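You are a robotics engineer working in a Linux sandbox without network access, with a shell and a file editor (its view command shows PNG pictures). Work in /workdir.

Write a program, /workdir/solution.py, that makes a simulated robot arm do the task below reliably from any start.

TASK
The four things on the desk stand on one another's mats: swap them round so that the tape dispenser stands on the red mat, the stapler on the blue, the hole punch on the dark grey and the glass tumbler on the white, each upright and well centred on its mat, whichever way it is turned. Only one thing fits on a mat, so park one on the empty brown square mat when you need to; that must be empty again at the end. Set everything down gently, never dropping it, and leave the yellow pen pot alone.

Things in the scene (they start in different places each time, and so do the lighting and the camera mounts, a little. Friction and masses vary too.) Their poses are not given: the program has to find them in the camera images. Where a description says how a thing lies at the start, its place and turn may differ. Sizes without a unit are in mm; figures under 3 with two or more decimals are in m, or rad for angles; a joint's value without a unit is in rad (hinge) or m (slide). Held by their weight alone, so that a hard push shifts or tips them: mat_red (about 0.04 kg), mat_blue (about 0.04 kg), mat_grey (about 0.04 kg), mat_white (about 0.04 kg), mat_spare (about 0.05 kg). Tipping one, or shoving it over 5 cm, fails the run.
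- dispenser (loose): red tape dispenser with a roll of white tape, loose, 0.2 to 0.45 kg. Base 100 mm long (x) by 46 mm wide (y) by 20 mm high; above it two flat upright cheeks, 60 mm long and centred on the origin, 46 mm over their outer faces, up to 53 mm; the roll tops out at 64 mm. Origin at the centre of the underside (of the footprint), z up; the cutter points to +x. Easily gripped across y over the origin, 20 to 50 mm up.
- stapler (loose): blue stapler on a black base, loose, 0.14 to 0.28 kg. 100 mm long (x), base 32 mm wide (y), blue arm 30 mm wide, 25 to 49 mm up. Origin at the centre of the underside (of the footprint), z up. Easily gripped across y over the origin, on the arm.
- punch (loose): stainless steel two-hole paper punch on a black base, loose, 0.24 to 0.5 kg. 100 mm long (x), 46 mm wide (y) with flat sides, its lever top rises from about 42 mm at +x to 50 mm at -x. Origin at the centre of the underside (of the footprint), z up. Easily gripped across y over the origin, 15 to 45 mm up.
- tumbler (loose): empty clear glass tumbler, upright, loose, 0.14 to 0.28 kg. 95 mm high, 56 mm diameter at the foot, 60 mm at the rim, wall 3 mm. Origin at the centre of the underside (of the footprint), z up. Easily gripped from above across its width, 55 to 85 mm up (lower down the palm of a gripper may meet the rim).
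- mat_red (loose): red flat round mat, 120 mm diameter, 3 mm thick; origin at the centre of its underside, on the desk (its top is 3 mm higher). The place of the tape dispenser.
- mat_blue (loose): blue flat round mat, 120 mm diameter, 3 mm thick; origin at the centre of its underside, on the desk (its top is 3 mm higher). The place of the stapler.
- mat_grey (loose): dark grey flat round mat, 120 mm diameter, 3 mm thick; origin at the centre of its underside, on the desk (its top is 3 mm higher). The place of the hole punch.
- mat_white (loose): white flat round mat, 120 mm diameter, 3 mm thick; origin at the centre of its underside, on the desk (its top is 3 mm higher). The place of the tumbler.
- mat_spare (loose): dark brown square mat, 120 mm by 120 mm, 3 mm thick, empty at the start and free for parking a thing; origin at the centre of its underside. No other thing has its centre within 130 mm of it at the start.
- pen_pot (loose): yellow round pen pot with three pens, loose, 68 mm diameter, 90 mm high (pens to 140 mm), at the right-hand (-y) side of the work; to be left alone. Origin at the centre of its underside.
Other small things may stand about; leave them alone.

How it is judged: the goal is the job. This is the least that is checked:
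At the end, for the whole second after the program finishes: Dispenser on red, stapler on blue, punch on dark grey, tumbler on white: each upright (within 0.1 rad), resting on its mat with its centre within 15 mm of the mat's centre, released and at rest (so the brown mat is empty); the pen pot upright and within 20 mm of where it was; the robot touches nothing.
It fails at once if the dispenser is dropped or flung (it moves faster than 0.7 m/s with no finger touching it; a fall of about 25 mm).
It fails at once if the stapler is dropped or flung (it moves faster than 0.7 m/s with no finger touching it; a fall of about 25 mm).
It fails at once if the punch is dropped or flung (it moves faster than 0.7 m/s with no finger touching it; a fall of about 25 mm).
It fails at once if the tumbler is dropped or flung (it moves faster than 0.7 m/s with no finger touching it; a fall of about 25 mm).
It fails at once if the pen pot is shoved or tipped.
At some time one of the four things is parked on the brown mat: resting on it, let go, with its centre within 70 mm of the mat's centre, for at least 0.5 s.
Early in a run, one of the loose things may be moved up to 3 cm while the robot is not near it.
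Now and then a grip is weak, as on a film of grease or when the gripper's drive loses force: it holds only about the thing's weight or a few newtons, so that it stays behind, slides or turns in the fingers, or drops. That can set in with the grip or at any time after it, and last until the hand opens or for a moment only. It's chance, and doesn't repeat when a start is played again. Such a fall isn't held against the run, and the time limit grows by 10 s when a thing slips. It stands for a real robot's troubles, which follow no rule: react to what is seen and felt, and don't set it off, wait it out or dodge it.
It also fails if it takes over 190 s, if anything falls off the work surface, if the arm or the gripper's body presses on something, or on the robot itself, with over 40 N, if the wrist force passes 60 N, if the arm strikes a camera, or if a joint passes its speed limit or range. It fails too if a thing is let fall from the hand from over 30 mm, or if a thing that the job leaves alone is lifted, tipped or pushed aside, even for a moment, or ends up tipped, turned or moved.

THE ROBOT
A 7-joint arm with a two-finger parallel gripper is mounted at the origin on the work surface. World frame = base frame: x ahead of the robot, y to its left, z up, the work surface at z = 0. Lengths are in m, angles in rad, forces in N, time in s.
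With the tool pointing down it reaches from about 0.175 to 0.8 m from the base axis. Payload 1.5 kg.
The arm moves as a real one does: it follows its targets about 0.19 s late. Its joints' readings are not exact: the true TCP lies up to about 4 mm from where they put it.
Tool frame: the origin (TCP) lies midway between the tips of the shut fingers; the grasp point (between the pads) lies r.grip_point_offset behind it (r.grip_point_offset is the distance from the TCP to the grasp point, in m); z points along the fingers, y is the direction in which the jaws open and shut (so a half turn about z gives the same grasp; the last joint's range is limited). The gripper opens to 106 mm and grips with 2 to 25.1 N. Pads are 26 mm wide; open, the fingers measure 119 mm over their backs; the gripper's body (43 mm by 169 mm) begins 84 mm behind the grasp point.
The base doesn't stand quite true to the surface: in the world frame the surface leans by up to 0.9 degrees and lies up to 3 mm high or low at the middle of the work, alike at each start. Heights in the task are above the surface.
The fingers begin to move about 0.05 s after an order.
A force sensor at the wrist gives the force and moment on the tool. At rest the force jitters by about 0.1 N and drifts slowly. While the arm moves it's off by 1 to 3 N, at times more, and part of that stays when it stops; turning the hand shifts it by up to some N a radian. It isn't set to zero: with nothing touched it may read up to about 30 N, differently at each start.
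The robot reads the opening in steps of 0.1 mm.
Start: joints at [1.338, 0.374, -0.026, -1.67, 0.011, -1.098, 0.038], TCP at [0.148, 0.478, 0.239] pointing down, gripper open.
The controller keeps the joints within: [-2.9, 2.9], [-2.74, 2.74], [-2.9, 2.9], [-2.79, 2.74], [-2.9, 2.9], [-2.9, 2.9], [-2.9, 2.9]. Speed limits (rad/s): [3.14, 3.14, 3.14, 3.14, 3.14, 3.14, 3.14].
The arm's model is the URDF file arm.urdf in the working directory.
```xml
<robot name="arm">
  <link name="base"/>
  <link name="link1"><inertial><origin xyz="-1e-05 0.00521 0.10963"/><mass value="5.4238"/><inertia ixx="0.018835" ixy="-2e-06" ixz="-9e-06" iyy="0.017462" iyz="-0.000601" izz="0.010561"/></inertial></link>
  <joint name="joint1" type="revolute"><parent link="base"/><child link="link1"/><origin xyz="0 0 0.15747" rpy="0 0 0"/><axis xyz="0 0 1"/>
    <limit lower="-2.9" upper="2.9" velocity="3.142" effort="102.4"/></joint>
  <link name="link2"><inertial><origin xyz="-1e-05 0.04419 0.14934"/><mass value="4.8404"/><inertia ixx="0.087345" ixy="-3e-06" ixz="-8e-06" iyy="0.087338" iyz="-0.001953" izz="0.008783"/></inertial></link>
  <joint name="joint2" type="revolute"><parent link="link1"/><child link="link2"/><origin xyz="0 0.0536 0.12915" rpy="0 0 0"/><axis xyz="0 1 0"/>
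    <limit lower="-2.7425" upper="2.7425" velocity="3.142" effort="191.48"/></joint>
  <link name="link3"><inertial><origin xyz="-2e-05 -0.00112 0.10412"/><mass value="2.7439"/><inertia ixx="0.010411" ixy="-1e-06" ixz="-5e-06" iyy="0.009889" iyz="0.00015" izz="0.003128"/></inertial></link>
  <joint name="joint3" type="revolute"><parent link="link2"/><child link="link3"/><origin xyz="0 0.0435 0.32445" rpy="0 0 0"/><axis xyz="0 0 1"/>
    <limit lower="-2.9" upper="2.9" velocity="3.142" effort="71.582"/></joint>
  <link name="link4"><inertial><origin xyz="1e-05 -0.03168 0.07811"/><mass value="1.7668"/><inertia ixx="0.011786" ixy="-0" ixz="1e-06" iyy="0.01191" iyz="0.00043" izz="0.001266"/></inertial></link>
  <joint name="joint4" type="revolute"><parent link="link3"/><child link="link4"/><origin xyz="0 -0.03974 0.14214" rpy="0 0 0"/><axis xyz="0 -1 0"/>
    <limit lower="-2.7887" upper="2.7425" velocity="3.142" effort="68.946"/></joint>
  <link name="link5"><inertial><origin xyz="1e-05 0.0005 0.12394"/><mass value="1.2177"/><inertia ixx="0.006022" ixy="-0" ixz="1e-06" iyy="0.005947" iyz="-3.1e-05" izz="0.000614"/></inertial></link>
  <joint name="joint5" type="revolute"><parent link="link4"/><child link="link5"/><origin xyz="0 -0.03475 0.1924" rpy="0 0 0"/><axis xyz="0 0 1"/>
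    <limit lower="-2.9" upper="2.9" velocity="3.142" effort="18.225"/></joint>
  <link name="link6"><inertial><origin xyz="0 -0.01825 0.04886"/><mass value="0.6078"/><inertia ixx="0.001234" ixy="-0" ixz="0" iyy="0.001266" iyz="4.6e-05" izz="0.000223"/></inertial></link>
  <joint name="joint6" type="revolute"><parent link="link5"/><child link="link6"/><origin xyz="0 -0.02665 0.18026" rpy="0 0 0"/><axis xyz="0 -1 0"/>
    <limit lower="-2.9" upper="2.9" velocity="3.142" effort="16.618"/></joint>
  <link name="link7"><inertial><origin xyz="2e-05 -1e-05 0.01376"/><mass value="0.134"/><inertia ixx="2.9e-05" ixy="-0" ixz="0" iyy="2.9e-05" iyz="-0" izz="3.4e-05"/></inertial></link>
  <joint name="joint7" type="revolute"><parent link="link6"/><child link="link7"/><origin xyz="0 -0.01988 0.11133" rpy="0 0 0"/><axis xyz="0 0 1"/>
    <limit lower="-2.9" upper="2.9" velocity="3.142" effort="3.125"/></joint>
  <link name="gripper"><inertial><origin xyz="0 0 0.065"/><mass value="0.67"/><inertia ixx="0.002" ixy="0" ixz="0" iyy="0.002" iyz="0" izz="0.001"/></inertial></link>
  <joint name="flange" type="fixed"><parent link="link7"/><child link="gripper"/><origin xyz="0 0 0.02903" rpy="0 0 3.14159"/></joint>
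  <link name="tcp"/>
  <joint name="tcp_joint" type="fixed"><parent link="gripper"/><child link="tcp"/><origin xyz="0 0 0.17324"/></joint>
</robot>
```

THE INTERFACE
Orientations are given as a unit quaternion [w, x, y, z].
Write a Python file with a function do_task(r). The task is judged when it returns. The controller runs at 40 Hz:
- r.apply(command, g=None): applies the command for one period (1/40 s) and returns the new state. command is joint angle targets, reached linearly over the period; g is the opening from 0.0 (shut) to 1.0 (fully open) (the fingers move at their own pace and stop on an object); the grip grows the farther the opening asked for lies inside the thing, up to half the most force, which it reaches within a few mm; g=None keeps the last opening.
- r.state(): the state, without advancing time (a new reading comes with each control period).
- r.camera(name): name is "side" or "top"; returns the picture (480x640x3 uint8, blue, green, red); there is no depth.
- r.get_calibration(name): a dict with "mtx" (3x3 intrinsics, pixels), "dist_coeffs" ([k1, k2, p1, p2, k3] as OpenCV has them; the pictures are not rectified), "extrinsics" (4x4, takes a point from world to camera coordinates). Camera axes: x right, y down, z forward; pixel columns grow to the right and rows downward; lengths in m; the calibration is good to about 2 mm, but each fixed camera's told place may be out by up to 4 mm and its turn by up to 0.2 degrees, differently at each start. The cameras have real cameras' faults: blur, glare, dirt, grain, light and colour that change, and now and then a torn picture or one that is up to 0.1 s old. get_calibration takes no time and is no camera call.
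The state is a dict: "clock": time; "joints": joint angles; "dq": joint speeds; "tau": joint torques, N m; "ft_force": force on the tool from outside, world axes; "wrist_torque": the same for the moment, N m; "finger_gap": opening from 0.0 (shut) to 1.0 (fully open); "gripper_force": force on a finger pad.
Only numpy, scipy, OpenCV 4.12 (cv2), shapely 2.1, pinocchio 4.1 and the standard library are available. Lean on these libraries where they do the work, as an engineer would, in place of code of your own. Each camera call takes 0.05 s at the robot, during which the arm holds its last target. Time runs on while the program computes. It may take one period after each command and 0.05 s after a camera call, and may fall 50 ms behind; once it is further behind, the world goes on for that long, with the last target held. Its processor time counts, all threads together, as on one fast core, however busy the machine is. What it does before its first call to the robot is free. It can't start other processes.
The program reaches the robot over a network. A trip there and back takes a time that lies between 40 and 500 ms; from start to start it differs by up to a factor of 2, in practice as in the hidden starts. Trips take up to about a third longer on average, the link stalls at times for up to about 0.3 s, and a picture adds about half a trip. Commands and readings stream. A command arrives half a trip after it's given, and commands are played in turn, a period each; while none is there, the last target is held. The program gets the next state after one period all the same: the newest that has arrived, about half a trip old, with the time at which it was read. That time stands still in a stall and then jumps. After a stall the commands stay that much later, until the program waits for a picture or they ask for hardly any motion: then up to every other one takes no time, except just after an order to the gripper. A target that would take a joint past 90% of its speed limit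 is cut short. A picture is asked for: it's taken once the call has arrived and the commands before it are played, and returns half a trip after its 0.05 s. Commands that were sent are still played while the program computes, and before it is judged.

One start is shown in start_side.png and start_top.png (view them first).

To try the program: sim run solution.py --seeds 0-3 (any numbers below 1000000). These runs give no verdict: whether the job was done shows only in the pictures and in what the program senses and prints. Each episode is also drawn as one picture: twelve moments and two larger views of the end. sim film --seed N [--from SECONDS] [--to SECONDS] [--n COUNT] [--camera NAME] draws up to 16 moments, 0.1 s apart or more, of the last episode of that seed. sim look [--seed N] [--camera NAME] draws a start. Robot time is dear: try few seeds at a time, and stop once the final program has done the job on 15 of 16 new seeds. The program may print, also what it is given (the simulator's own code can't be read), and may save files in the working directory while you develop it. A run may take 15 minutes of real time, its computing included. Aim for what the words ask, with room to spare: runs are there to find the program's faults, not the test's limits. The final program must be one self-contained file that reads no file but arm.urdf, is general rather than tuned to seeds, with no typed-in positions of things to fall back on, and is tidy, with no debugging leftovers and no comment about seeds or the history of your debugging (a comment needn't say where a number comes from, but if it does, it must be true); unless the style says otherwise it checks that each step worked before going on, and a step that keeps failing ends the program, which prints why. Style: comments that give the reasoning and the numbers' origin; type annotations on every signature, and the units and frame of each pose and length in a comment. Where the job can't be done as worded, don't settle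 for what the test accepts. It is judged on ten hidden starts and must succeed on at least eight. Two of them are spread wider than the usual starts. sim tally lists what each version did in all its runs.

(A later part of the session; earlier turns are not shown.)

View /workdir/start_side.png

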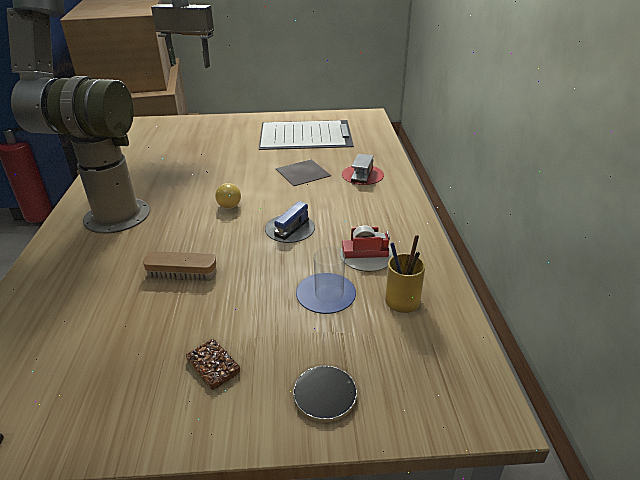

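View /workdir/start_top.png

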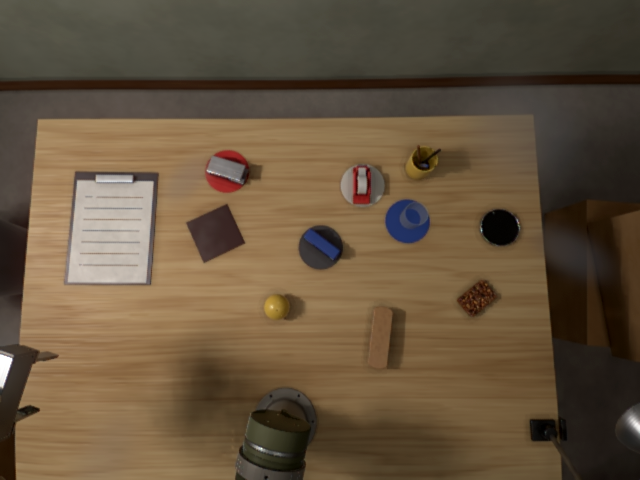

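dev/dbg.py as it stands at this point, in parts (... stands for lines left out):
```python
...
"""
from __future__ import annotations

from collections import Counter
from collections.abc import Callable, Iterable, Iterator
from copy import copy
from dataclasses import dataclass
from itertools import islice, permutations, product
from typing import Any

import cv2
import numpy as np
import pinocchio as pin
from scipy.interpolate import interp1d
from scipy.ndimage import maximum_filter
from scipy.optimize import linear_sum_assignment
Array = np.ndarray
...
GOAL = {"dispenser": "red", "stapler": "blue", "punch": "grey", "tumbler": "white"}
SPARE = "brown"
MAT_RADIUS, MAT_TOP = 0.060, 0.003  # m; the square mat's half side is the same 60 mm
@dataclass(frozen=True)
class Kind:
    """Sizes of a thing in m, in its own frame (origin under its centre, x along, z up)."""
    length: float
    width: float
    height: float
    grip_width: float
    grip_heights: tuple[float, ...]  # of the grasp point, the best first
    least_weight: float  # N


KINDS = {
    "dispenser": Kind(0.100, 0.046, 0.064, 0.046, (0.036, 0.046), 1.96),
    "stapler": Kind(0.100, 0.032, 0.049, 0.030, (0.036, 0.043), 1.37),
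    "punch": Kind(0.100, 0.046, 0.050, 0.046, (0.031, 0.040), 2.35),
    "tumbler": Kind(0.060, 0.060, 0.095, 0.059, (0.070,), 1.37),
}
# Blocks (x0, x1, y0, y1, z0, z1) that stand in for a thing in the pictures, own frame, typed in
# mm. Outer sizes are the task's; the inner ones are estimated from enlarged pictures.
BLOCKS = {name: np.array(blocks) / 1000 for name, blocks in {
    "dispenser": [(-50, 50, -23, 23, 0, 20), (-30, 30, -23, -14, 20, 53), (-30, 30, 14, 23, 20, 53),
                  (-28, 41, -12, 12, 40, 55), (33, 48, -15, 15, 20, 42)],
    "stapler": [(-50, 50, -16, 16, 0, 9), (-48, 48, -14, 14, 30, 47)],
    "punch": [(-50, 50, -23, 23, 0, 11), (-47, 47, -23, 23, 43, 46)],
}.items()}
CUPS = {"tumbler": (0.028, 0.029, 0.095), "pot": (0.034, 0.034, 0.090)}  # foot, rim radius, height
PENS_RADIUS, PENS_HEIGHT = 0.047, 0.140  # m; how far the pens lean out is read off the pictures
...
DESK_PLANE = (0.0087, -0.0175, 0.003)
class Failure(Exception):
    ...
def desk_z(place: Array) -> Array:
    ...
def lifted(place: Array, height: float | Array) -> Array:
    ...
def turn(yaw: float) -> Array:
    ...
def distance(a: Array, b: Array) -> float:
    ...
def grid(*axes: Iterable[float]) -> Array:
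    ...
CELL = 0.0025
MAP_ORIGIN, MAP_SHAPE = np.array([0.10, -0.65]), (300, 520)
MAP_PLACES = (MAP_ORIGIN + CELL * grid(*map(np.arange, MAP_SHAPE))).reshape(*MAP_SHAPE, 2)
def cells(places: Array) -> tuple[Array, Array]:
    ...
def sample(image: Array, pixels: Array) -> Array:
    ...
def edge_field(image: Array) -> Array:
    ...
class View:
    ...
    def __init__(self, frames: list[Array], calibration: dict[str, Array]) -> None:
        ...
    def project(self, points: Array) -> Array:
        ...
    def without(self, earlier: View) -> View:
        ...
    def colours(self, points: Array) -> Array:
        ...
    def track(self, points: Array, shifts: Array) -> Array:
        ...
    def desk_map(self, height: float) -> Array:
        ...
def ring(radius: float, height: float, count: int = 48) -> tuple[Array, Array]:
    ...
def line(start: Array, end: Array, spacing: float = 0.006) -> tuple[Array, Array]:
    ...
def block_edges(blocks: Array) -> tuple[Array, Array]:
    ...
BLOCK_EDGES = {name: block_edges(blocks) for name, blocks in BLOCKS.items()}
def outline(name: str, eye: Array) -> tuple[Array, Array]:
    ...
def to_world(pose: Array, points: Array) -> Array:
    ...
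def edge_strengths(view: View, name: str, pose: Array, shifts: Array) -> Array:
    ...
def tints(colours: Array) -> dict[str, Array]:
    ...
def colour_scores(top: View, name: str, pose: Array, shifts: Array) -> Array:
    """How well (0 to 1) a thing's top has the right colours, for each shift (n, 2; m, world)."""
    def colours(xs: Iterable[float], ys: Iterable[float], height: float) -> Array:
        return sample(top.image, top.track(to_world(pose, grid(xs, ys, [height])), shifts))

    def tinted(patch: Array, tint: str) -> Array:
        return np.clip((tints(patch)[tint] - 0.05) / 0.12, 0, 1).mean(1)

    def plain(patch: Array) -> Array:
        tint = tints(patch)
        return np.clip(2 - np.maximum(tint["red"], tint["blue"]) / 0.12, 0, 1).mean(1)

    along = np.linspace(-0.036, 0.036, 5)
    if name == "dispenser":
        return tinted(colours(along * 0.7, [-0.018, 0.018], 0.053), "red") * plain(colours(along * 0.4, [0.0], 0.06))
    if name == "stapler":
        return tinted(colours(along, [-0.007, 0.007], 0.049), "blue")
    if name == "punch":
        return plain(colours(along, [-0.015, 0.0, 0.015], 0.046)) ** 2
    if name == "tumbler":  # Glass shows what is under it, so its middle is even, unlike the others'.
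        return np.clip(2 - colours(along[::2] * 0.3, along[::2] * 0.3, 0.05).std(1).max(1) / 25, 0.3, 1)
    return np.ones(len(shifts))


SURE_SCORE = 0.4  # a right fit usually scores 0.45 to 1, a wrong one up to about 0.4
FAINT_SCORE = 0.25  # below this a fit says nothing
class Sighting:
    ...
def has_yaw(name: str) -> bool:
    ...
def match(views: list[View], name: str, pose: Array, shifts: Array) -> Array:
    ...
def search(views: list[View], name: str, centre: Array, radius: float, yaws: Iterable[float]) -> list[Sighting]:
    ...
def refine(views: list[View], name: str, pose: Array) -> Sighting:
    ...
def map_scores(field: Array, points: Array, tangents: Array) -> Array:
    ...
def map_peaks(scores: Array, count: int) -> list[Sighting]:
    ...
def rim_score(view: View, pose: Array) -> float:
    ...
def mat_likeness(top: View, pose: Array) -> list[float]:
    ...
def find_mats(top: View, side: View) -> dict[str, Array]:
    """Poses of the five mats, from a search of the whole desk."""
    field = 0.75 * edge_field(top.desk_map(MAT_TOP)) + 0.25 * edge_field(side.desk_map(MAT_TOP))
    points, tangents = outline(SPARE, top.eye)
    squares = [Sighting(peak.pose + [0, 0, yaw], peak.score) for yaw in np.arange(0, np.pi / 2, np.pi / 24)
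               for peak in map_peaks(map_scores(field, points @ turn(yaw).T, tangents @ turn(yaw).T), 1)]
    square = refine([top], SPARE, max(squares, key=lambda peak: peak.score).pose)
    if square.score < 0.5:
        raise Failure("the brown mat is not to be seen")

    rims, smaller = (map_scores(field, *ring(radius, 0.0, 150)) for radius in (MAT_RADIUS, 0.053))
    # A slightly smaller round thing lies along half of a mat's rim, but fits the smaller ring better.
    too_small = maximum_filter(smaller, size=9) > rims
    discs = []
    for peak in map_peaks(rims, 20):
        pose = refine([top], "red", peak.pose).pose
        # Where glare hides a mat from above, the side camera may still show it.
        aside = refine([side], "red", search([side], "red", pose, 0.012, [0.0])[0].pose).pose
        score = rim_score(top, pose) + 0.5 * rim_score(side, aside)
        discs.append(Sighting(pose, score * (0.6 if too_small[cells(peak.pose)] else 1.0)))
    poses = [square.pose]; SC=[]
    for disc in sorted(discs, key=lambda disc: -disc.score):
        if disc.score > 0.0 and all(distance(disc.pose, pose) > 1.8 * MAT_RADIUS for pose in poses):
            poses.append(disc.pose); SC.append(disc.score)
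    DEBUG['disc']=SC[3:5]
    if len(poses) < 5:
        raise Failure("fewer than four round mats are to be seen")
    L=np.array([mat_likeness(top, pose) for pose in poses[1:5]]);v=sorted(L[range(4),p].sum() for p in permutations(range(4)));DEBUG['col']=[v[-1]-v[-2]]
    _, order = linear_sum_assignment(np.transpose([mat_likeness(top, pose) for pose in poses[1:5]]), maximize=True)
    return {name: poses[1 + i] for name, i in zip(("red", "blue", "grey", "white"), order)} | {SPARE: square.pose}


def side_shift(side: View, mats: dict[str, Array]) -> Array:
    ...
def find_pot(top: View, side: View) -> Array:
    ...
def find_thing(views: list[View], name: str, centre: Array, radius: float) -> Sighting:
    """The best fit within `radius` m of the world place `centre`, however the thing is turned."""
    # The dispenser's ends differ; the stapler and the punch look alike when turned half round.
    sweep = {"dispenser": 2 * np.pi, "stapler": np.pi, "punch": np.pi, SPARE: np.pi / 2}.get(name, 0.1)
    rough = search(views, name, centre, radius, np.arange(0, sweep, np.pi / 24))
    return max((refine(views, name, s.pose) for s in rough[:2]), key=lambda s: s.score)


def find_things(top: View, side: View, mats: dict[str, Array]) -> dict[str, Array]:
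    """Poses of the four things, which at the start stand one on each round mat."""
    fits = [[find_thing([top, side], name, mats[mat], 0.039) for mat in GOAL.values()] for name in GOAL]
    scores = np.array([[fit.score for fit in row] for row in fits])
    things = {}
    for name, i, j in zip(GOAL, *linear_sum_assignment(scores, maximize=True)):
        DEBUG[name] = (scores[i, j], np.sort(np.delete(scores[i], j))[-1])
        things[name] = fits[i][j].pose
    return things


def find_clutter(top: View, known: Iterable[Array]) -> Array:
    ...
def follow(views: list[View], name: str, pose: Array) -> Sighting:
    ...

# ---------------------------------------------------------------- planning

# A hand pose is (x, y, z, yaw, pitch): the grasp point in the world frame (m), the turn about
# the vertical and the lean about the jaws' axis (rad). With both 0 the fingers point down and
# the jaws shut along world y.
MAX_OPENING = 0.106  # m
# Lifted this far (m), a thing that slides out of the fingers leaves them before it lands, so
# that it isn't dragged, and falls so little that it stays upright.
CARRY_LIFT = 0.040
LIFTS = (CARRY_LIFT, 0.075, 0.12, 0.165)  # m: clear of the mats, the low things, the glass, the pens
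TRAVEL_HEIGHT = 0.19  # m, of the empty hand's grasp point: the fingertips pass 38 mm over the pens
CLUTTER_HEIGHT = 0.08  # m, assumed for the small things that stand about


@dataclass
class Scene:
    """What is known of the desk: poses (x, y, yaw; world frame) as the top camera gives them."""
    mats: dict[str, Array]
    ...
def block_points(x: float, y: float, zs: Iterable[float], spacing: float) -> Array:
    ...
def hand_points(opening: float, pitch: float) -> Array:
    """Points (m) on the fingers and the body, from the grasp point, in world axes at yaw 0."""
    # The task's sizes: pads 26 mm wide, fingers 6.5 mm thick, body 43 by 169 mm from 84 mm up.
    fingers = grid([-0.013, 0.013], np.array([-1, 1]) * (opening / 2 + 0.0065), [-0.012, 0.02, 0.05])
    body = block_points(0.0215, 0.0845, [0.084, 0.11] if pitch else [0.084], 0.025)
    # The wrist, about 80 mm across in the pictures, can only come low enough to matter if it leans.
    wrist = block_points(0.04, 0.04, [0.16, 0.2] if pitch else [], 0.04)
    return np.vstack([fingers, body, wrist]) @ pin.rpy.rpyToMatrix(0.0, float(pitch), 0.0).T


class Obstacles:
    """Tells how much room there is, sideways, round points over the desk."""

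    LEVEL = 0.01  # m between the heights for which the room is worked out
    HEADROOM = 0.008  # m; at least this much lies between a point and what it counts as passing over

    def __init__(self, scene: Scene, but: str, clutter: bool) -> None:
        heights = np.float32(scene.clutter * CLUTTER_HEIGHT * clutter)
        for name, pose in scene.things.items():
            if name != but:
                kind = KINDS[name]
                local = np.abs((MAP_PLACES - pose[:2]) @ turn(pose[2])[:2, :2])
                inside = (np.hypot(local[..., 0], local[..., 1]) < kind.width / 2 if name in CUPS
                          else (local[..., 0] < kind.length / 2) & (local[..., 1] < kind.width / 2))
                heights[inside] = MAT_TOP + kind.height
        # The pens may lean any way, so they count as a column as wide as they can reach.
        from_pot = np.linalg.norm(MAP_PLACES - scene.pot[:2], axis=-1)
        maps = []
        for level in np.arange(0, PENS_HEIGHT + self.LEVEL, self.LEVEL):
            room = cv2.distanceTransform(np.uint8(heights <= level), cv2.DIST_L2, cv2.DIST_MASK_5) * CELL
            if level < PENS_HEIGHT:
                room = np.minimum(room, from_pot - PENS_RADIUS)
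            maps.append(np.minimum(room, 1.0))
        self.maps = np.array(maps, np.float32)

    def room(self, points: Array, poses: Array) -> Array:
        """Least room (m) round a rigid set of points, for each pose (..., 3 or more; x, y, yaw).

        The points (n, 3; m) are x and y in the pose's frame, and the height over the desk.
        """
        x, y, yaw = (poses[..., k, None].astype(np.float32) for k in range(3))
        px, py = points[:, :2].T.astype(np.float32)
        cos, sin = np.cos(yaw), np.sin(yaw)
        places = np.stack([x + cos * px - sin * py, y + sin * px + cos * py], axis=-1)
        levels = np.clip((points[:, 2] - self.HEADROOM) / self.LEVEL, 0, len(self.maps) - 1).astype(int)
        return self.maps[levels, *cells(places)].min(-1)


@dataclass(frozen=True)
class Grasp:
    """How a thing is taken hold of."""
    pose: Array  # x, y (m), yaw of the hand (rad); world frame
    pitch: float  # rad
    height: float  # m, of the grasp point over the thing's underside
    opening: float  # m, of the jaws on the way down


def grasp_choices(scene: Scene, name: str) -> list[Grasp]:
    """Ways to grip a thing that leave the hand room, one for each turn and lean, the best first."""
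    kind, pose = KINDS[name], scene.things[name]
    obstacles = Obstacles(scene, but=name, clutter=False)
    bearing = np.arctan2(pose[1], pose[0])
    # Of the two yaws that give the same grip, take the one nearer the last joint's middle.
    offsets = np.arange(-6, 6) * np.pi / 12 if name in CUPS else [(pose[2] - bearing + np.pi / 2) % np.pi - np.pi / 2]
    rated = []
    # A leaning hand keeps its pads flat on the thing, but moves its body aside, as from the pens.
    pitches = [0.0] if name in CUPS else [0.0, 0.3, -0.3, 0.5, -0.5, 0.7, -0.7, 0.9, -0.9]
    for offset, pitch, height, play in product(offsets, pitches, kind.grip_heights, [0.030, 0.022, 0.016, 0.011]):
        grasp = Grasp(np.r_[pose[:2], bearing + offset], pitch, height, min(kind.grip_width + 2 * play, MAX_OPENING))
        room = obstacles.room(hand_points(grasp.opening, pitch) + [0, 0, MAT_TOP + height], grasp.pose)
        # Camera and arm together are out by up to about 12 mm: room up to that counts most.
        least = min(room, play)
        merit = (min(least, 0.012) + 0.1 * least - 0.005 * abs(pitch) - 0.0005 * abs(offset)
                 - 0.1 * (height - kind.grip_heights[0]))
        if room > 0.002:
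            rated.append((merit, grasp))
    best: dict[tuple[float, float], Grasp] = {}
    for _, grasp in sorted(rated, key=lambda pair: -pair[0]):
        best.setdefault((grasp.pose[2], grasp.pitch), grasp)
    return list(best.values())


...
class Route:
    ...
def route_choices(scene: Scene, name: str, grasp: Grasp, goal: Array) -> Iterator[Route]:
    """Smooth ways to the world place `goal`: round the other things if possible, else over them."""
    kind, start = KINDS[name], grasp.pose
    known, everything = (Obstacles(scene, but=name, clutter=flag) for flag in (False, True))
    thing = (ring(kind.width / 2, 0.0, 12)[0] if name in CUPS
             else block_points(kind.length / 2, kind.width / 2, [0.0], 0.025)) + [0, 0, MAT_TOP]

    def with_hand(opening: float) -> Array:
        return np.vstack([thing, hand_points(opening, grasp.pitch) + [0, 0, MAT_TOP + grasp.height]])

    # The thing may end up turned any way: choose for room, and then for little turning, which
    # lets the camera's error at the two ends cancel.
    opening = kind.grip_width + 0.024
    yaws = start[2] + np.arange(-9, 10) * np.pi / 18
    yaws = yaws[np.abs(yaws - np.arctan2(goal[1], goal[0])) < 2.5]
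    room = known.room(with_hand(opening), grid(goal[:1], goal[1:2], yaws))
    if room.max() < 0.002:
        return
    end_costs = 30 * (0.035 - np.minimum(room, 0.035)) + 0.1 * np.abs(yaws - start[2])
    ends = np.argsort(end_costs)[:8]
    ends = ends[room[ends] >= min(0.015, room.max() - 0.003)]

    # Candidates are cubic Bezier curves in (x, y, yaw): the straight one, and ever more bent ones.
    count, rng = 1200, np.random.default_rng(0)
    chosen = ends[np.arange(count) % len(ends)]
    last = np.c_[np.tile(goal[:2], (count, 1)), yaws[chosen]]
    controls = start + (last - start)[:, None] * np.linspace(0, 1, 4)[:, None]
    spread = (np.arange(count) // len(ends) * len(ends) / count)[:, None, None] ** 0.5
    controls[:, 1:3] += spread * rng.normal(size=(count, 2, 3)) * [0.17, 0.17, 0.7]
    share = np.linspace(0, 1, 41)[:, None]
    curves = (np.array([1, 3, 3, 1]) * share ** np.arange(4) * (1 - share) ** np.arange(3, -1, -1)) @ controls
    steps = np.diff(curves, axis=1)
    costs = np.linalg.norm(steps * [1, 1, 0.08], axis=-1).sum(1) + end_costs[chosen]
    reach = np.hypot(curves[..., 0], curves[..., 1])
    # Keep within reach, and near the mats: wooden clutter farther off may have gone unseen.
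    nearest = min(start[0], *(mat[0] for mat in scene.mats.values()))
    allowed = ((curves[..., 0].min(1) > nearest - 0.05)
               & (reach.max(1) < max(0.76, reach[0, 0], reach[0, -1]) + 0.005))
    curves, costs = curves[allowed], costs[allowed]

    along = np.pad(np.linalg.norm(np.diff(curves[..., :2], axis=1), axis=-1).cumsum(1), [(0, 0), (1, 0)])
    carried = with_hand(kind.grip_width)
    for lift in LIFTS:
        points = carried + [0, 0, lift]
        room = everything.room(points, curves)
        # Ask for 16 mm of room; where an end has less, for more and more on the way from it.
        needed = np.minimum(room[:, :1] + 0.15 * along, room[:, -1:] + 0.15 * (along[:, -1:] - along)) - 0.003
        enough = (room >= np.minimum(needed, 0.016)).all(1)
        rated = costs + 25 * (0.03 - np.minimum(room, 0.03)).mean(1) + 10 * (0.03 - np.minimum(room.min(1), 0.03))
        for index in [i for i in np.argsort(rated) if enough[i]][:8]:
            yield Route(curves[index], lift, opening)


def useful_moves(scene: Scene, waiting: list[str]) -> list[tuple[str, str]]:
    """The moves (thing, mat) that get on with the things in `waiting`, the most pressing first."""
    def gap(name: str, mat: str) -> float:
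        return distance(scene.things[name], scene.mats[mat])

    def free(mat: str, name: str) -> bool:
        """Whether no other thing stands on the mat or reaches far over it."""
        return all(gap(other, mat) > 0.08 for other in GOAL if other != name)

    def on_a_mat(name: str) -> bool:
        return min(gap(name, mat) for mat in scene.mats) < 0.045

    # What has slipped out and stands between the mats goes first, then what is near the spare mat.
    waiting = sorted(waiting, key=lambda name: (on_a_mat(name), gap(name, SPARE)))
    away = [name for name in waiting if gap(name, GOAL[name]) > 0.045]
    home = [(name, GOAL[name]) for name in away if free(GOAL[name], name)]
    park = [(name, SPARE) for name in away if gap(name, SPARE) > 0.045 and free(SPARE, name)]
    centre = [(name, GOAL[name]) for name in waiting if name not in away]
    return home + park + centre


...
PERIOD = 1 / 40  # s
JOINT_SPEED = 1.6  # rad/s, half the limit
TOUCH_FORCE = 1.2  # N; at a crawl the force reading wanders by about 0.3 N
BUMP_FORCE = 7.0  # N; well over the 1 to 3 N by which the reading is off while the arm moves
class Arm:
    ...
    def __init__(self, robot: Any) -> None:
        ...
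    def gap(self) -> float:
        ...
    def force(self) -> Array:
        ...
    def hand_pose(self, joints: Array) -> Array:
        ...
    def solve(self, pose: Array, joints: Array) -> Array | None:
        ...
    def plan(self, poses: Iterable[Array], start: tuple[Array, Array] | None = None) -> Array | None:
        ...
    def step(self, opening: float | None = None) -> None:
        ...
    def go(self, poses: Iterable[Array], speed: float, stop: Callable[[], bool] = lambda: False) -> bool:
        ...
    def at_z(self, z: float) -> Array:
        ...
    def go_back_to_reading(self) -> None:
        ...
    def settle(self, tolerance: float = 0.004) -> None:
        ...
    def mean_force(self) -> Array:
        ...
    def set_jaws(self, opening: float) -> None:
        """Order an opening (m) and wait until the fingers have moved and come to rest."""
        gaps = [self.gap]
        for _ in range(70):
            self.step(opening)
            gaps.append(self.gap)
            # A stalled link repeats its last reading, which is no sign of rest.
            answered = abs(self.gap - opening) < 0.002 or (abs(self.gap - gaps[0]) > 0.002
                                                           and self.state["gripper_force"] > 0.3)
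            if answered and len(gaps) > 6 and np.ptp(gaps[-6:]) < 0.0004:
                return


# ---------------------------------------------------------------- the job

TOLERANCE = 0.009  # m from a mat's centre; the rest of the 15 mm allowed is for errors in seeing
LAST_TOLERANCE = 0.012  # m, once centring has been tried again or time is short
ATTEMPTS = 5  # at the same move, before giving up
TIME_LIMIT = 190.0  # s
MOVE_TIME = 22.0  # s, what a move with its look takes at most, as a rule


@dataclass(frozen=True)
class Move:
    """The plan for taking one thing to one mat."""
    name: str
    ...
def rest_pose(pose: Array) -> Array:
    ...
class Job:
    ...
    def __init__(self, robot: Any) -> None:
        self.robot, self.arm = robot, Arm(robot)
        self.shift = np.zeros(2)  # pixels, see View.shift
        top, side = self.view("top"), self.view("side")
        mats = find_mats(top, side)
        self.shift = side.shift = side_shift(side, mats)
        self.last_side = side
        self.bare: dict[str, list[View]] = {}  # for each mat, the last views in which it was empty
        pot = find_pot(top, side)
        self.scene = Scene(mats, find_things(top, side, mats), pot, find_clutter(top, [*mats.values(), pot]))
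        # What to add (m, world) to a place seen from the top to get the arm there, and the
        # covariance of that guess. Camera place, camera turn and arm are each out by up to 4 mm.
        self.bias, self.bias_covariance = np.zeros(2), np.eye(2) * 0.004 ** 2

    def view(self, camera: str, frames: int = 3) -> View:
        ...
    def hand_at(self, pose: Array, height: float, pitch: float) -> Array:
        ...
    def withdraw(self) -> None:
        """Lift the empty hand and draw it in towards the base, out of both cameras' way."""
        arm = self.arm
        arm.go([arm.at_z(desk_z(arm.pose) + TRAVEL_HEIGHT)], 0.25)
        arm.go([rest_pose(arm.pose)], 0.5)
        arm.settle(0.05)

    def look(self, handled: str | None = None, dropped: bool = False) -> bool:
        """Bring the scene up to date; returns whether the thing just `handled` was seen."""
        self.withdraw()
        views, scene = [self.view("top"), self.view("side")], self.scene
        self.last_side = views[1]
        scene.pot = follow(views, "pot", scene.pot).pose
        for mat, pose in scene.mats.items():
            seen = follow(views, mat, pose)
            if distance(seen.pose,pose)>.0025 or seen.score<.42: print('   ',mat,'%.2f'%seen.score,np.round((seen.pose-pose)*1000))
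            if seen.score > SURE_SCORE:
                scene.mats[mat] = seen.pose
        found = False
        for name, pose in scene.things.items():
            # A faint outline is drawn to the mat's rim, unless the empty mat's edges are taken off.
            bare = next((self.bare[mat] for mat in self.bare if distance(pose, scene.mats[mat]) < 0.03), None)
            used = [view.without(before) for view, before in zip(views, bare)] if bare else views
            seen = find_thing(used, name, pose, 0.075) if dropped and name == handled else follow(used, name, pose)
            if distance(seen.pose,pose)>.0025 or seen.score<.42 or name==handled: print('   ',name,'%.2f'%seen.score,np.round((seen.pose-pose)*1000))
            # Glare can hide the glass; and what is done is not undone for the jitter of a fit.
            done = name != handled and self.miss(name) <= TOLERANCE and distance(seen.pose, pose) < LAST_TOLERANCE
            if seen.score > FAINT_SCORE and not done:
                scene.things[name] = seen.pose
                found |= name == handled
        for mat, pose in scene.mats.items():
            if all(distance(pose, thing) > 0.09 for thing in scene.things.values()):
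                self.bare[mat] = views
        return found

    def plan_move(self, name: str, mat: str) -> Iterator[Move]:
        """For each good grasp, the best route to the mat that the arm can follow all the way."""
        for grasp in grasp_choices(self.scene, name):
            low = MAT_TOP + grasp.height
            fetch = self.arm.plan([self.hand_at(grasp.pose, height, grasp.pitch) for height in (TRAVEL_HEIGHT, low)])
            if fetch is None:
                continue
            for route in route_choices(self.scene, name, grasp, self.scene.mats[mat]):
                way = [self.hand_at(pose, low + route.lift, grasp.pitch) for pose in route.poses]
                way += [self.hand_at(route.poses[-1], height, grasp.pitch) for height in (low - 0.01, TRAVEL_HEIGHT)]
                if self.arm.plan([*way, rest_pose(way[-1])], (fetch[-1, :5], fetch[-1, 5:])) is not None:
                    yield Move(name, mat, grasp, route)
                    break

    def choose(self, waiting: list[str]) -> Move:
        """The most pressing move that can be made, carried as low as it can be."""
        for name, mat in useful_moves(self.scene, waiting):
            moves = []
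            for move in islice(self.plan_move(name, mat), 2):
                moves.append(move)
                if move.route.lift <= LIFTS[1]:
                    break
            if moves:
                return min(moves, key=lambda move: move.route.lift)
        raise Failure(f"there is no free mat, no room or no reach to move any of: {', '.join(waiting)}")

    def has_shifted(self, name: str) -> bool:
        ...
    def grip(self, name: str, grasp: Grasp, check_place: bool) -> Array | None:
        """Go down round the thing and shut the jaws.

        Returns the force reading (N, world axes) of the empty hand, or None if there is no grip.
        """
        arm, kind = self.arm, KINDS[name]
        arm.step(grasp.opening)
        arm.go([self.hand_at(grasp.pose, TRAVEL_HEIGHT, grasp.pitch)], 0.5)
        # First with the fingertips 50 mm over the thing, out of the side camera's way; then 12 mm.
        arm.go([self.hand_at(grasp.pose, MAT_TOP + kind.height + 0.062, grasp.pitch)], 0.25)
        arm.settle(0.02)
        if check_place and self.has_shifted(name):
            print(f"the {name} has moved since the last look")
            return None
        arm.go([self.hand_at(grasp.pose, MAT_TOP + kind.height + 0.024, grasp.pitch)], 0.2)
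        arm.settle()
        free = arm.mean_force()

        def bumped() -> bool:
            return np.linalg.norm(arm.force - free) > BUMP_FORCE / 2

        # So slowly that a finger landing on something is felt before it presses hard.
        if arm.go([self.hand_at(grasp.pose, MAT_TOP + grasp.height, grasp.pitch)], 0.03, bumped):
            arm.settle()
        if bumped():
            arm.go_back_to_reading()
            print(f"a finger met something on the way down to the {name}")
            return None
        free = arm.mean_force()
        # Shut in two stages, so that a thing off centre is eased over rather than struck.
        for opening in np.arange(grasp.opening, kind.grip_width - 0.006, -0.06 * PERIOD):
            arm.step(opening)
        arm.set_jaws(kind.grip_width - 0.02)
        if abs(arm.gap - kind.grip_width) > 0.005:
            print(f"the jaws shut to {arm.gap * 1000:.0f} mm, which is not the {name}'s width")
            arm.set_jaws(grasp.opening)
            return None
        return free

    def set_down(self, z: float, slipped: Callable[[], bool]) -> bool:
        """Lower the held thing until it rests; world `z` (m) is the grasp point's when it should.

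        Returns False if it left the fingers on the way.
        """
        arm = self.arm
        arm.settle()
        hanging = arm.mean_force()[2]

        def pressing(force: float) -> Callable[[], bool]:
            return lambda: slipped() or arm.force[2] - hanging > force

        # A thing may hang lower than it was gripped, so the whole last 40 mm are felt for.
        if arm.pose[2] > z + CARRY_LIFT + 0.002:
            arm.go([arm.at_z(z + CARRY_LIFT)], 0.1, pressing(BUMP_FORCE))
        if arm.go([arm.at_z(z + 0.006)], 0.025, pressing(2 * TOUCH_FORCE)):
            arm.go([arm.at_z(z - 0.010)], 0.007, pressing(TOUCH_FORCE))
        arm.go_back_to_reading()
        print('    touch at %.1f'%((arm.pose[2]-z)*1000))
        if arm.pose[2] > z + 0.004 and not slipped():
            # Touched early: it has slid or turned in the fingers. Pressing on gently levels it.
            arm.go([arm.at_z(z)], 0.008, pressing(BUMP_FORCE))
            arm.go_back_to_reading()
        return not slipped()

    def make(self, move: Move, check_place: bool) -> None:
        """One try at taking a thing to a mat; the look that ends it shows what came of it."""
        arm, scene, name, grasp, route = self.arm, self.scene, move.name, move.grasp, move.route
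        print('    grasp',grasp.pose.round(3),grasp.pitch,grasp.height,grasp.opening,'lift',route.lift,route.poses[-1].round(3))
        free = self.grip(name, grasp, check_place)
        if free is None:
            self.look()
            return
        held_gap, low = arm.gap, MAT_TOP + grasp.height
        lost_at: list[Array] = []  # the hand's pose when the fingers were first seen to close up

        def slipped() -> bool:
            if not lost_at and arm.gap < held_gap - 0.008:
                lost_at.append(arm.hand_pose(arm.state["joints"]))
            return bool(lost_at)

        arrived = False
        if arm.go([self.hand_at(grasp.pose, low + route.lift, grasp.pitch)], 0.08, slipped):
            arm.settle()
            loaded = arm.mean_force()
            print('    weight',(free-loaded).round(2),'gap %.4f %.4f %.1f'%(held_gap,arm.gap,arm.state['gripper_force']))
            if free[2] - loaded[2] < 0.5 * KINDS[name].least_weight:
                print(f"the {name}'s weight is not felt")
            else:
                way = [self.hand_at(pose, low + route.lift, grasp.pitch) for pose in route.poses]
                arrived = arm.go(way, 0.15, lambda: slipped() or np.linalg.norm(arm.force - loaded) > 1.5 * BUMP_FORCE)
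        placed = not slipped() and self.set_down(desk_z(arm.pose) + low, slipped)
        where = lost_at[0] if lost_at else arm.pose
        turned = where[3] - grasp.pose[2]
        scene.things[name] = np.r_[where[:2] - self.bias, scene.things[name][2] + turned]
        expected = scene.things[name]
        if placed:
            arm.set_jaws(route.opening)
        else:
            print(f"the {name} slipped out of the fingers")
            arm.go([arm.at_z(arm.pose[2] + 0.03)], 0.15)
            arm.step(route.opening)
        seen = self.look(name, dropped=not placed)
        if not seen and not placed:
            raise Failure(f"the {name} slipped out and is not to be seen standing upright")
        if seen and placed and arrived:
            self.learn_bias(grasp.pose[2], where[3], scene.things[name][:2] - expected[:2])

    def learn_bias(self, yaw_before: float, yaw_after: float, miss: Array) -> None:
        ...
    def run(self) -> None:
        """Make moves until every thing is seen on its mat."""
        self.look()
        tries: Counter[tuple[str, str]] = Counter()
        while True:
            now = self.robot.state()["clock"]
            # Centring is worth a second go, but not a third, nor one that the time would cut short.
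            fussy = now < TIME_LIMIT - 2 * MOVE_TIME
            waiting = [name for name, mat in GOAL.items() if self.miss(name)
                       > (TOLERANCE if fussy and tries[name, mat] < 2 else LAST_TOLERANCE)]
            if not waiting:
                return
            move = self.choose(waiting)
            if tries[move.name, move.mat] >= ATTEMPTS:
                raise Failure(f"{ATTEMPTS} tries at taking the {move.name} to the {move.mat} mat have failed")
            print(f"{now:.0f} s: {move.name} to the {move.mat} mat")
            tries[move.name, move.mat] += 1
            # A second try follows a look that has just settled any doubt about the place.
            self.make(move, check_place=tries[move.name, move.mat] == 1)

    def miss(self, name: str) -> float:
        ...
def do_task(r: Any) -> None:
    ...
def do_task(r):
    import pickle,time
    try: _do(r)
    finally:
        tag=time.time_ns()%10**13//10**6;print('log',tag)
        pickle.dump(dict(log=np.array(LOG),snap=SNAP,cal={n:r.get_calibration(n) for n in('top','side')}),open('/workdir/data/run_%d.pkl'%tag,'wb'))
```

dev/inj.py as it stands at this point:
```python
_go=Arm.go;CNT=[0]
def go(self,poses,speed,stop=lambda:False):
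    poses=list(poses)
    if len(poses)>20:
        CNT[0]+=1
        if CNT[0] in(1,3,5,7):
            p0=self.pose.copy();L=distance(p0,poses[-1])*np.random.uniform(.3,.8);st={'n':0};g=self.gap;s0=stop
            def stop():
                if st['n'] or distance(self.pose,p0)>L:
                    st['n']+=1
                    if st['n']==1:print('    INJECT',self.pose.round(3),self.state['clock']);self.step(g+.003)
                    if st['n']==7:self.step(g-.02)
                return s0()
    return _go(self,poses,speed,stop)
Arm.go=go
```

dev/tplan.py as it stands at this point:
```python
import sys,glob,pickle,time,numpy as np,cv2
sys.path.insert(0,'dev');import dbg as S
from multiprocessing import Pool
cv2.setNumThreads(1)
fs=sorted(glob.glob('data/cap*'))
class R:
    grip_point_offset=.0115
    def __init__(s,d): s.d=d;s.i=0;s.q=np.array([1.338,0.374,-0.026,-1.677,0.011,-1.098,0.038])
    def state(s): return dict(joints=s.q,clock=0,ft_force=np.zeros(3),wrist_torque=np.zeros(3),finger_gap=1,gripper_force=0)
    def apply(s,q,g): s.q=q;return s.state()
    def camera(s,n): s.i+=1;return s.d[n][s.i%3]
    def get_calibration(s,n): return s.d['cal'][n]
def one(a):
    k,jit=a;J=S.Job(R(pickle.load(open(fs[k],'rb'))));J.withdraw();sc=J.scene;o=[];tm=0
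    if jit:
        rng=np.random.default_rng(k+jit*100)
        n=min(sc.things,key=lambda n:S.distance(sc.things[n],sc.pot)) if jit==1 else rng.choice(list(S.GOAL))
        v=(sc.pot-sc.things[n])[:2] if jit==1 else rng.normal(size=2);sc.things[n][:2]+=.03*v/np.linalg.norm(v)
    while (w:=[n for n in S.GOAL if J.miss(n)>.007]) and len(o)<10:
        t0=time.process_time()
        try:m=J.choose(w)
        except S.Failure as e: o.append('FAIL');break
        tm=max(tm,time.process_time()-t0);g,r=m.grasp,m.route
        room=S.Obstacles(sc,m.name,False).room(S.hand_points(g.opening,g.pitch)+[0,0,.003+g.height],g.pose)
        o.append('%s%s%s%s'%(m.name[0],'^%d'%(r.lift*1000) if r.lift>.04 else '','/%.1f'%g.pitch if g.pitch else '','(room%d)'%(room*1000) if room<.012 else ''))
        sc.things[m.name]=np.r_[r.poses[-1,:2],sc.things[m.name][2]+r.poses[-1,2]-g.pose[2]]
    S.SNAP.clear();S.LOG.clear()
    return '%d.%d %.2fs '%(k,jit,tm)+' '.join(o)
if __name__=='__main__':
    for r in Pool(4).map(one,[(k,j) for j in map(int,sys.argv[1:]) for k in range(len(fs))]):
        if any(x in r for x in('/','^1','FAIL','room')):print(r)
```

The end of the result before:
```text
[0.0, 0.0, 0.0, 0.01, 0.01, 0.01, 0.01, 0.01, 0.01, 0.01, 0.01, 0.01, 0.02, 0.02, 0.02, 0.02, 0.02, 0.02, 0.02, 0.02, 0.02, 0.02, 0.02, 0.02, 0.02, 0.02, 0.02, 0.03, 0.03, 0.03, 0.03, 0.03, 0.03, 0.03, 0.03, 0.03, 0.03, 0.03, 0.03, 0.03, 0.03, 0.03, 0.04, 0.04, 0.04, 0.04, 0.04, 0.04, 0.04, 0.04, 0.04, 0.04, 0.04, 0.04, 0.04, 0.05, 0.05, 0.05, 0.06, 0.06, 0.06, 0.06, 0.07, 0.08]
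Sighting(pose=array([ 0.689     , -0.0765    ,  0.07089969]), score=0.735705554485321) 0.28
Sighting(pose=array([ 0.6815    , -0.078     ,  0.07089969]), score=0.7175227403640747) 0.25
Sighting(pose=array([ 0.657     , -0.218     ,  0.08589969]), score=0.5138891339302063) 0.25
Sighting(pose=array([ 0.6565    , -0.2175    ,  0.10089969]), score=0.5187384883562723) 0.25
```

```bash
cd /workdir; python3 - <<'E'
import re
s=''.join(open(f'dev/{n}.py').read() for n in('p1_head','p2_see','p3_plan','p4_arm'))
# strip development output
s=s.replace("; ALL=[]","").replace("; SC=[]","").replace("; SC.append(disc.score)","")
s='\n'.join(l for l in s.split('\n') if not re.search(r"DEBUG|LOG\.|SNAP|ALL\.append|print\('  ",l))
def rep(a,b):
    global s
    assert s.count(a)==1,(s.count(a),a);s=s.replace(a,b)
def between(a,b,new):
    global s
    i=s.index(a);j=s.index(b,i);s=s[:i]+new+s[j:]
rep("islice, permutations, product","islice, product")
between("    grip_heights: tuple","# Blocks (x0",'''    grip_height: float  # of the grasp point
    least_weight: float  # N
    tolerance: float  # from its mat's centre, as seen; the rest of the 15 mm is for errors in seeing


# The grips lie about 6 mm under the top of the ranges given: the less the fingers overlap a
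# thing, the lower it can be carried (see Grasp.least_lift). Blue on blue is the hardest to see,
# so the stapler is not gripped again for a miss that may be no more than a poor fit.
KINDS = {
    "dispenser": Kind(0.100, 0.046, 0.064, 0.046, 0.044, 1.96, 0.007),
    "stapler": Kind(0.100, 0.032, 0.049, 0.030, 0.041, 1.37, 0.010),
    "punch": Kind(0.100, 0.046, 0.050, 0.046, 0.039, 2.35, 0.008),
    "tumbler": Kind(0.060, 0.060, 0.095, 0.059, 0.079, 1.37, 0.008),
}
''')
# seeing
between('    if name == "tumbler":  # Glass','    return np.ones(len(shifts))','')
rep('''def find_things(''','''def unevenness(top: View, pose: Array, half_sizes: tuple[float, float], height: float) -> float:
    """Spread of the brightness, as a share of its mean, over a level patch (m) on a thing at `pose`."""
    patch = grid(*(np.linspace(-half, half, 5) for half in half_sizes), [height])
    green = top.colours(to_world(pose, patch))[:, 1]
    return float(green.std() / (green.mean() + 20))


def punch_has_tipped(top: View, pose: Array) -> bool:
    """On its side the punch has much the same outline, but shows its works, not the plain lever."""
    return unevenness(top, pose, (0.036, 0.015), 0.046) > 0.17  # measured: under 0.1 upright, 0.25 tipped


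def find_things(''')
rep('''    things = {}
    for name, i, j in zip(GOAL, *linear_sum_assignment(scores, maximize=True)):
        things[name] = fits[i][j].pose
    return things
''','''    # The glass has no colour to go by, but shows the mat under it, so that its middle is even.
    glass = list(GOAL).index("tumbler")
    scores[glass] *= [np.clip(2 - unevenness(top, fit.pose, (0.011, 0.011), 0.05) / 0.15, 0.3, 1)
                      for fit in fits[glass]]
    _, order = linear_sum_assignment(scores, maximize=True)
    things = {}
    for name, row, j in zip(GOAL, fits, order):
        if row[j].score < FAINT_SCORE:
            raise Failure(f"the {name} is not to be seen on any mat")
        things[name] = row[j].pose
    return things
''')
# planning
between("# Lifted this far","TRAVEL_HEIGHT = ","HIGH_LIFTS = (0.075, 0.12, 0.165)  # m; they take a thing over the low things, the glass, the pens\n")
rep('''    height: float  # m, of the grasp point over the thing's underside
    opening: float  # m, of the jaws on the way down
''','''    opening: float  # m, of the jaws on the way down

    def least_lift(self, kind: Kind) -> float:
        """The lift (m) that puts the fingertips 5 mm above where the thing's top was.

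        Carried so, a thing that slides out leaves the fingers before it lands, so that it is
        neither dragged along nor swept over, and it falls as little as can be.
        """
        tips = kind.grip_height + hand_points(self.opening, self.pitch)[:, 2].min()
        return kind.height - tips + 0.005
''')
rep("for offset, pitch, height, play in product(offsets, pitches, kind.grip_heights, [","for offset, pitch, play in product(offsets, pitches, [")
rep("bearing + offset], pitch, height, min(","bearing + offset], pitch, min(")
rep("+ [0, 0, MAT_TOP + height], grasp.pose)","+ [0, 0, MAT_TOP + kind.grip_height], grasp.pose)")
rep('''        merit = (min(least, 0.012) + 0.1 * least - 0.005 * abs(pitch) - 0.0005 * abs(offset)
                 - 0.1 * (height - kind.grip_heights[0]))''','''        merit = min(least, 0.012) + 0.1 * least - 0.005 * abs(pitch) - 0.0005 * abs(offset)''')
rep("[0, 0, MAT_TOP + grasp.height]])","[0, 0, MAT_TOP + kind.grip_height]])")
rep("for lift in LIFTS:","for lift in (grasp.least_lift(kind), *HIGH_LIFTS):")
rep("def useful_moves(scene: Scene, waiting: list[str])","def useful_moves(scene: Scene, waiting: list[str], has_parked: bool)")
between("    # What has slipped out and stands","\n\n# ------",'''    waiting = sorted(waiting, key=lambda name: gap(name, SPARE))
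    away = [name for name in waiting if gap(name, GOAL[name]) > ON_MAT]
    # Every mat starts out taken, so the swap opens with parking; that is seen through even if the
    # thing slips out on the way and leaves a mat free by chance.
    home = [(name, GOAL[name]) for name in away if has_parked and free(GOAL[name], name)]
    park = [(name, SPARE) for name in away if gap(name, SPARE) > ON_MAT and free(SPARE, name)]
    centre = [(name, GOAL[name]) for name in waiting if name not in away]
    # What has slipped out and stands between the mats is in the others' way, so it goes first.
    return sorted(home + park + centre, key=lambda move: on_a_mat(move[0]))
''')
rep("for mat in scene.mats) < 0.045","for mat in scene.mats) <= ON_MAT")
rep("CLUTTER_HEIGHT = ","ON_MAT = 0.04  # m between centres up to which a thing counts as standing on a mat\nCLUTTER_HEIGHT = ")
# moving
rep('''            # A stalled link repeats its last reading, which is no sign of rest.
            answered = abs(self.gap - opening) < 0.002 or (abs(self.gap - gaps[0]) > 0.002
                                                           and self.state["gripper_force"] > 0.3)
''','''            # A stalled link repeats its last reading, so a steady gap alone is no sign of rest.
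            gripping = opening < self.gap and self.state["gripper_force"] > 2.0
            answered = gripping or abs(self.gap - opening) < 0.002
''')
between("TOLERANCE = 0.009","LAST_TOLERANCE","")
rep("MOVE_TIME = 22.0  # s, what a move with its look takes at most, as a rule","MOVE_TIME = 24.0  # s, what a move with its look takes at most, as a rule")
rep("        self.bare: dict","        self.has_parked = False\n        self.bare: dict")
between("    def look(","    def plan_move",'''    def look(self, handled: str | None = None, dropped: bool = False) -> bool:
        """Bring the scene up to date; returns whether the thing just `handled` was seen upright."""
        self.withdraw()
        views, scene = [self.view("top"), self.view("side")], self.scene
        scene.pot = follow(views, "pot", scene.pot).pose
        for mat, pose in scene.mats.items():
            seen = follow(views, mat, pose)
            if seen.score > SURE_SCORE:
                scene.mats[mat] = seen.pose
        found = False
        for name, pose in scene.things.items():
            lost = dropped and name == handled
            # A faint outline is drawn to the mat's rim, unless the empty mat's edges are taken off.
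            bare = next((self.bare[mat] for mat in self.bare if distance(pose, scene.mats[mat]) < ON_MAT), None)
            used = [view.without(before) for view, before in zip(views, bare)] if bare else views
            seen = find_thing(used, name, pose, 0.075) if lost else follow(used, name, pose)
            # If glare hides a thing, it is taken to be where it was last known.
            if seen.score < FAINT_SCORE or (lost and name == "punch" and punch_has_tipped(views[0], seen.pose)):
                continue
            found |= name == handled
            # What is done is not undone for the jitter of a fit.
            done = name != handled and self.miss(name) <= KINDS[name].tolerance
            if not done or distance(seen.pose, pose) > LAST_TOLERANCE:
                scene.things[name] = seen.pose
        for mat, pose in scene.mats.items():
            nearest = min(distance(pose, thing) for thing in scene.things.values())
            self.has_parked |= mat == SPARE and nearest <= ON_MAT
            if nearest > 0.09:
                self.bare[mat] = views
        self.last_side = views[1]
        return found

''')
rep('''        for grasp in grasp_choices(self.scene, name):
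            low = MAT_TOP + grasp.height
''','''        low = MAT_TOP + KINDS[name].grip_height
        for grasp in grasp_choices(self.scene, name):
''')
rep("useful_moves(self.scene, waiting):","useful_moves(self.scene, waiting, self.has_parked):")
rep("<= LIFTS[1]","<= HIGH_LIFTS[0]")
rep("MAT_TOP + grasp.height, grasp.pitch)], 0.03, bumped)","MAT_TOP + kind.grip_height, grasp.pitch)], 0.022, bumped)")
rep("def set_down(self, z: float, slipped","def set_down(self, z: float, slack: float, slipped")
rep('''        Returns False if it left the fingers on the way.''','''        It may have slid and hang up to `slack` m lower. Returns False if it left the fingers.''')
rep('''        # A thing may hang lower than it was gripped, so the whole last 40 mm are felt for.
        if arm.pose[2] > z + CARRY_LIFT + 0.002:
            arm.go([arm.at_z(z + CARRY_LIFT)], 0.1, pressing(BUMP_FORCE))
        if arm.go([arm.at_z(z + 0.006)], 0.025,''','''        # The readings come about 0.4 s behind the orders, so the last stretch is taken at a crawl.
        if arm.pose[2] > z + slack + 0.002:
            arm.go([arm.at_z(z + slack)], 0.1, pressing(BUMP_FORCE))
        if arm.go([arm.at_z(z + 0.006)], 0.02,''')
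rep("        held_gap, low = arm.gap, MAT_TOP + grasp.height\n","        held_gap, low, least_lift = arm.gap, MAT_TOP + kind.grip_height, grasp.least_lift(kind)\n")
rep("move.name, move.grasp, move.route\n","move.name, move.grasp, move.route\n        kind = KINDS[name]\n")
rep("0.5 * KINDS[name].least_weight","0.5 * kind.least_weight")
rep('''                arrived = arm.go(way, 0.15, lambda: slipped() or np.linalg.norm(arm.force - loaded) > 1.5 * BUMP_FORCE)
''','''                # Slowly near the desk, where a thing that falls stays upright unless it has speed.
                speed = 0.09 if route.lift == least_lift else 0.15
                arrived = arm.go(way, speed, lambda: slipped() or np.linalg.norm(arm.force - loaded) > BUMP_FORCE)
''')
rep("self.set_down(desk_z(arm.pose) + low, slipped)","self.set_down(desk_z(arm.pose) + low, least_lift, slipped)")
rep("(TOLERANCE if fussy","(KINDS[name].tolerance if fussy")
open('solution.py','w').write(s)
E
cat > dev/hooks.py <<'E'

DEBUG={};LOG=[];SNAP=[]
_step=Arm.step
def step(self,opening=None):
    _step(self,opening)
    LOG.append(np.r_[self.state['clock'],self.pose,self.hand_pose(self.state['joints']),self.force,self.state['wrist_torque'],self.gap,self.state['gripper_force']])
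Arm.step=step
_view=Job.view
def view(self,camera,frames=3):
    v=_view(self,camera,frames);SNAP.append((self.arm.state['clock'],camera,v.image.astype('u1'),self.shift));return v
Job.view=view
_look=Job.look
def look(self,handled=None,dropped=False):
    old={**self.scene.things,**self.scene.mats};f=_look(self,handled,dropped)
    for n,p in {**self.scene.things,**self.scene.mats}.items():
        if n==handled or distance(p,old[n])>.0035: print('   ',n,np.round((p-old[n])*1000),'' if f or n!=handled else 'UNSEEN')
    return f
Job.look=look
_make=Job.make
def make(self,m,check_place):
    if m.grasp.pitch or m.route.lift>.05: print('    pitch',m.grasp.pitch,'lift',m.route.lift)
    _make(self,m,check_place)
Job.make=make
_do=do_task
def do_task(r):
    import pickle,time
    try: _do(r)
    finally:
        tag=time.time_ns()%10**13//10**6;print('log',tag)
        pickle.dump(dict(log=np.array(LOG),snap=SNAP,cal={n:r.get_calibration(n) for n in('top','side')}),open('/workdir/data/run_%d.pkl'%tag,'wb'))
E
echo 'cat solution.py dev/hooks.py > dev/dbg.py; cat dev/dbg.py dev/inj.py > dev/drop.py' > dev/mk.sh; sed -i 's/CNT\[0\] in(1,3,5,7)/CNT[0] in(1,3,5,7,9)/; s/uniform(.3,.8)/uniform(.2,.7)/' dev/inj.py; sh dev/mk.sh
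sed -i 's/\.003+g.height/.003+S.KINDS[m.name].grip_height/; s/r.lift>.04/r.lift>.06/; s/        sc.things\[m.name\]=/        J.has_parked=True;sc.things[m.name]=/' dev/tplan.py
OMP_NUM_THREADS=1 python3 dev/tplan.py 0; sim run dev/drop.py --seeds 13,15,16
```

```text
3.0 0.26s t d p^75/-0.5 s t
19.0 0.20s s/-0.3 p d t s
20.0 0.30s s p^75/0.3(room4) s d t d
29.0 0.16s s p^75 d/0.5 t s
58.0 0.22s d t s/-0.3 p^75 d
seed 13: ran (63.25 s, 6.11 s of it while the program computed)
  peaks (forces smoothed over 0.04 s; joint_speed as a share of its limit): {'wrist_N': 3.25, 'joint_speed': 0.45}
  printed:
    6 s: tumbler to the brown mat
        INJECT [ 0.472 -0.173  0.115 -0.21   0.   ] 14.9417
    the tumbler slipped out of the fingers
        tumbler [-16. -38.   0.] 
        blue [ 3. -4.  0.] 
    19 s: tumbler to the brown mat
    the jaws shut to 39 mm, which is not the tumbler's width
    30 s: tumbler to the brown mat
    the jaws shut to 39 mm, which is not the tumbler's width
    41 s: tumbler to the brown mat
    the jaws shut to 39 mm, which is not the tumbler's width
    51 s: tumbler to the brown mat
    the jaws shut to 39 mm, which is not the tumbler's width
    Stopped: 5 tries at taking the tumbler to the brown mat have failed.
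    log 150713
seed 15: ran (143.12 s, 9.59 s of it while the program computed)
  peaks (forces smoothed over 0.04 s; joint_speed as a share of its limit): {'wrist_N': 9.16, 'joint_speed': 0.51}
  printed:
    6 s: stapler to the brown mat
    the stapler's weight is not felt
    the stapler slipped out of the fingers
        stapler [-1.  0. 30.] 
    19 s: stapler to the brown mat
        INJECT [0.424 0.094 0.071 0.89  0.   ] 27.625
    the stapler slipped out of the fingers
        stapler [ -1.  13. -45.] 
    32 s: stapler to the brown mat
        stapler [ 0. -0. 15.] 
    49 s: punch to the grey mat
        INJECT [ 0.498  0.15   0.07  -1.249  0.   ] 58.5667
    the punch slipped out of the fingers
        punch [  18.  -17. -105.] 
    64 s: punch to the grey mat
        punch [3. 3. 0.] 
    81 s: stapler to the blue mat
        INJECT [0.47  0.022 0.07  0.845 0.   ] 89.5917
    the stapler slipped out of the fingers
        stapler [ 33. -46. 187.] 
    94 s: stapler to the blue mat
    the jaws shut to 10 mm, which is not the stapler's width
        stapler [18. -6. 25.] 
    106 s: stapler to the blue mat
    the jaws shut to 10 mm, which is not the stapler's width
        stapler [ 2. -4. 30.] 
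    118 s: stapler to the blue mat
    the jaws shut to 10 mm, which is not the stapler's width
    130 s: stapler to the blue mat
    the jaws shut to 10 mm, which is not the stapler's width
    Stopped: 5 tries at taking the stapler to the blue mat have failed.
    log 218963
seed 16: stopped at 190.01 s: out of time (190.01 s, 10.52 s of it while the program computed)
  peaks (forces smoothed over 0.04 s; joint_speed as a share of its limit): {'wrist_N': 18.8, 'joint_speed': 0.5}
  printed:
    7 s: dispenser to the brown mat
        INJECT [ 0.437  0.228  0.086 -0.262  0.   ] 16.5167
    the dispenser slipped out of the fingers
        dispenser [  8.  13. -91.] 
    22 s: dispenser to the brown mat
        dispenser [ 1.  0. 15.] 
    40 s: tumbler to the white mat
        INJECT [ 0.555  0.078  0.114 -0.021  0.   ] 53.6833
    the tumbler slipped out of the fingers
        tumbler [   2.  -19. -415.] 
    58 s: tumbler to the white mat
        tumbler [3. 0. 0.] 
    76 s: dispenser to the red mat
        INJECT [ 0.417 -0.078  0.085 -0.87   0.   ] 86.8083
    the dispenser slipped out of the fingers
        dispenser [  0.  25. -39.] 
    92 s: dispenser to the red mat
        dispenser [-3. -4.  0.] 
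    112 s: punch to the brown mat
        INJECT [0.589 0.129 0.069 1.268 0.   ] 120.6
    the punch slipped out of the fingers
        punch [ 16.  -6. -76.] 
        blue [ 2. -4.  0.] 
    126 s: punch to the brown mat
        punch [  2.  -1. -15.] 
    144 s: stapler to the blue mat
        INJECT [ 0.574 -0.028  0.068  0.74   0.   ] 153.1
    the stapler slipped out of the fingers
        stapler [11. -4. 30.] 
    158 s: stapler to the blue mat
        stapler [-2.  1. 15.] 
    175 s: punch to the grey mat
    log 257915
seed 13 drawn, picture: /workdir/pics/film_85_13.png
seed 15 drawn, picture: /workdir/pics/film_85_15.png
seed 16 drawn, picture: /workdir/pics/film_85_16.png
3 run
```

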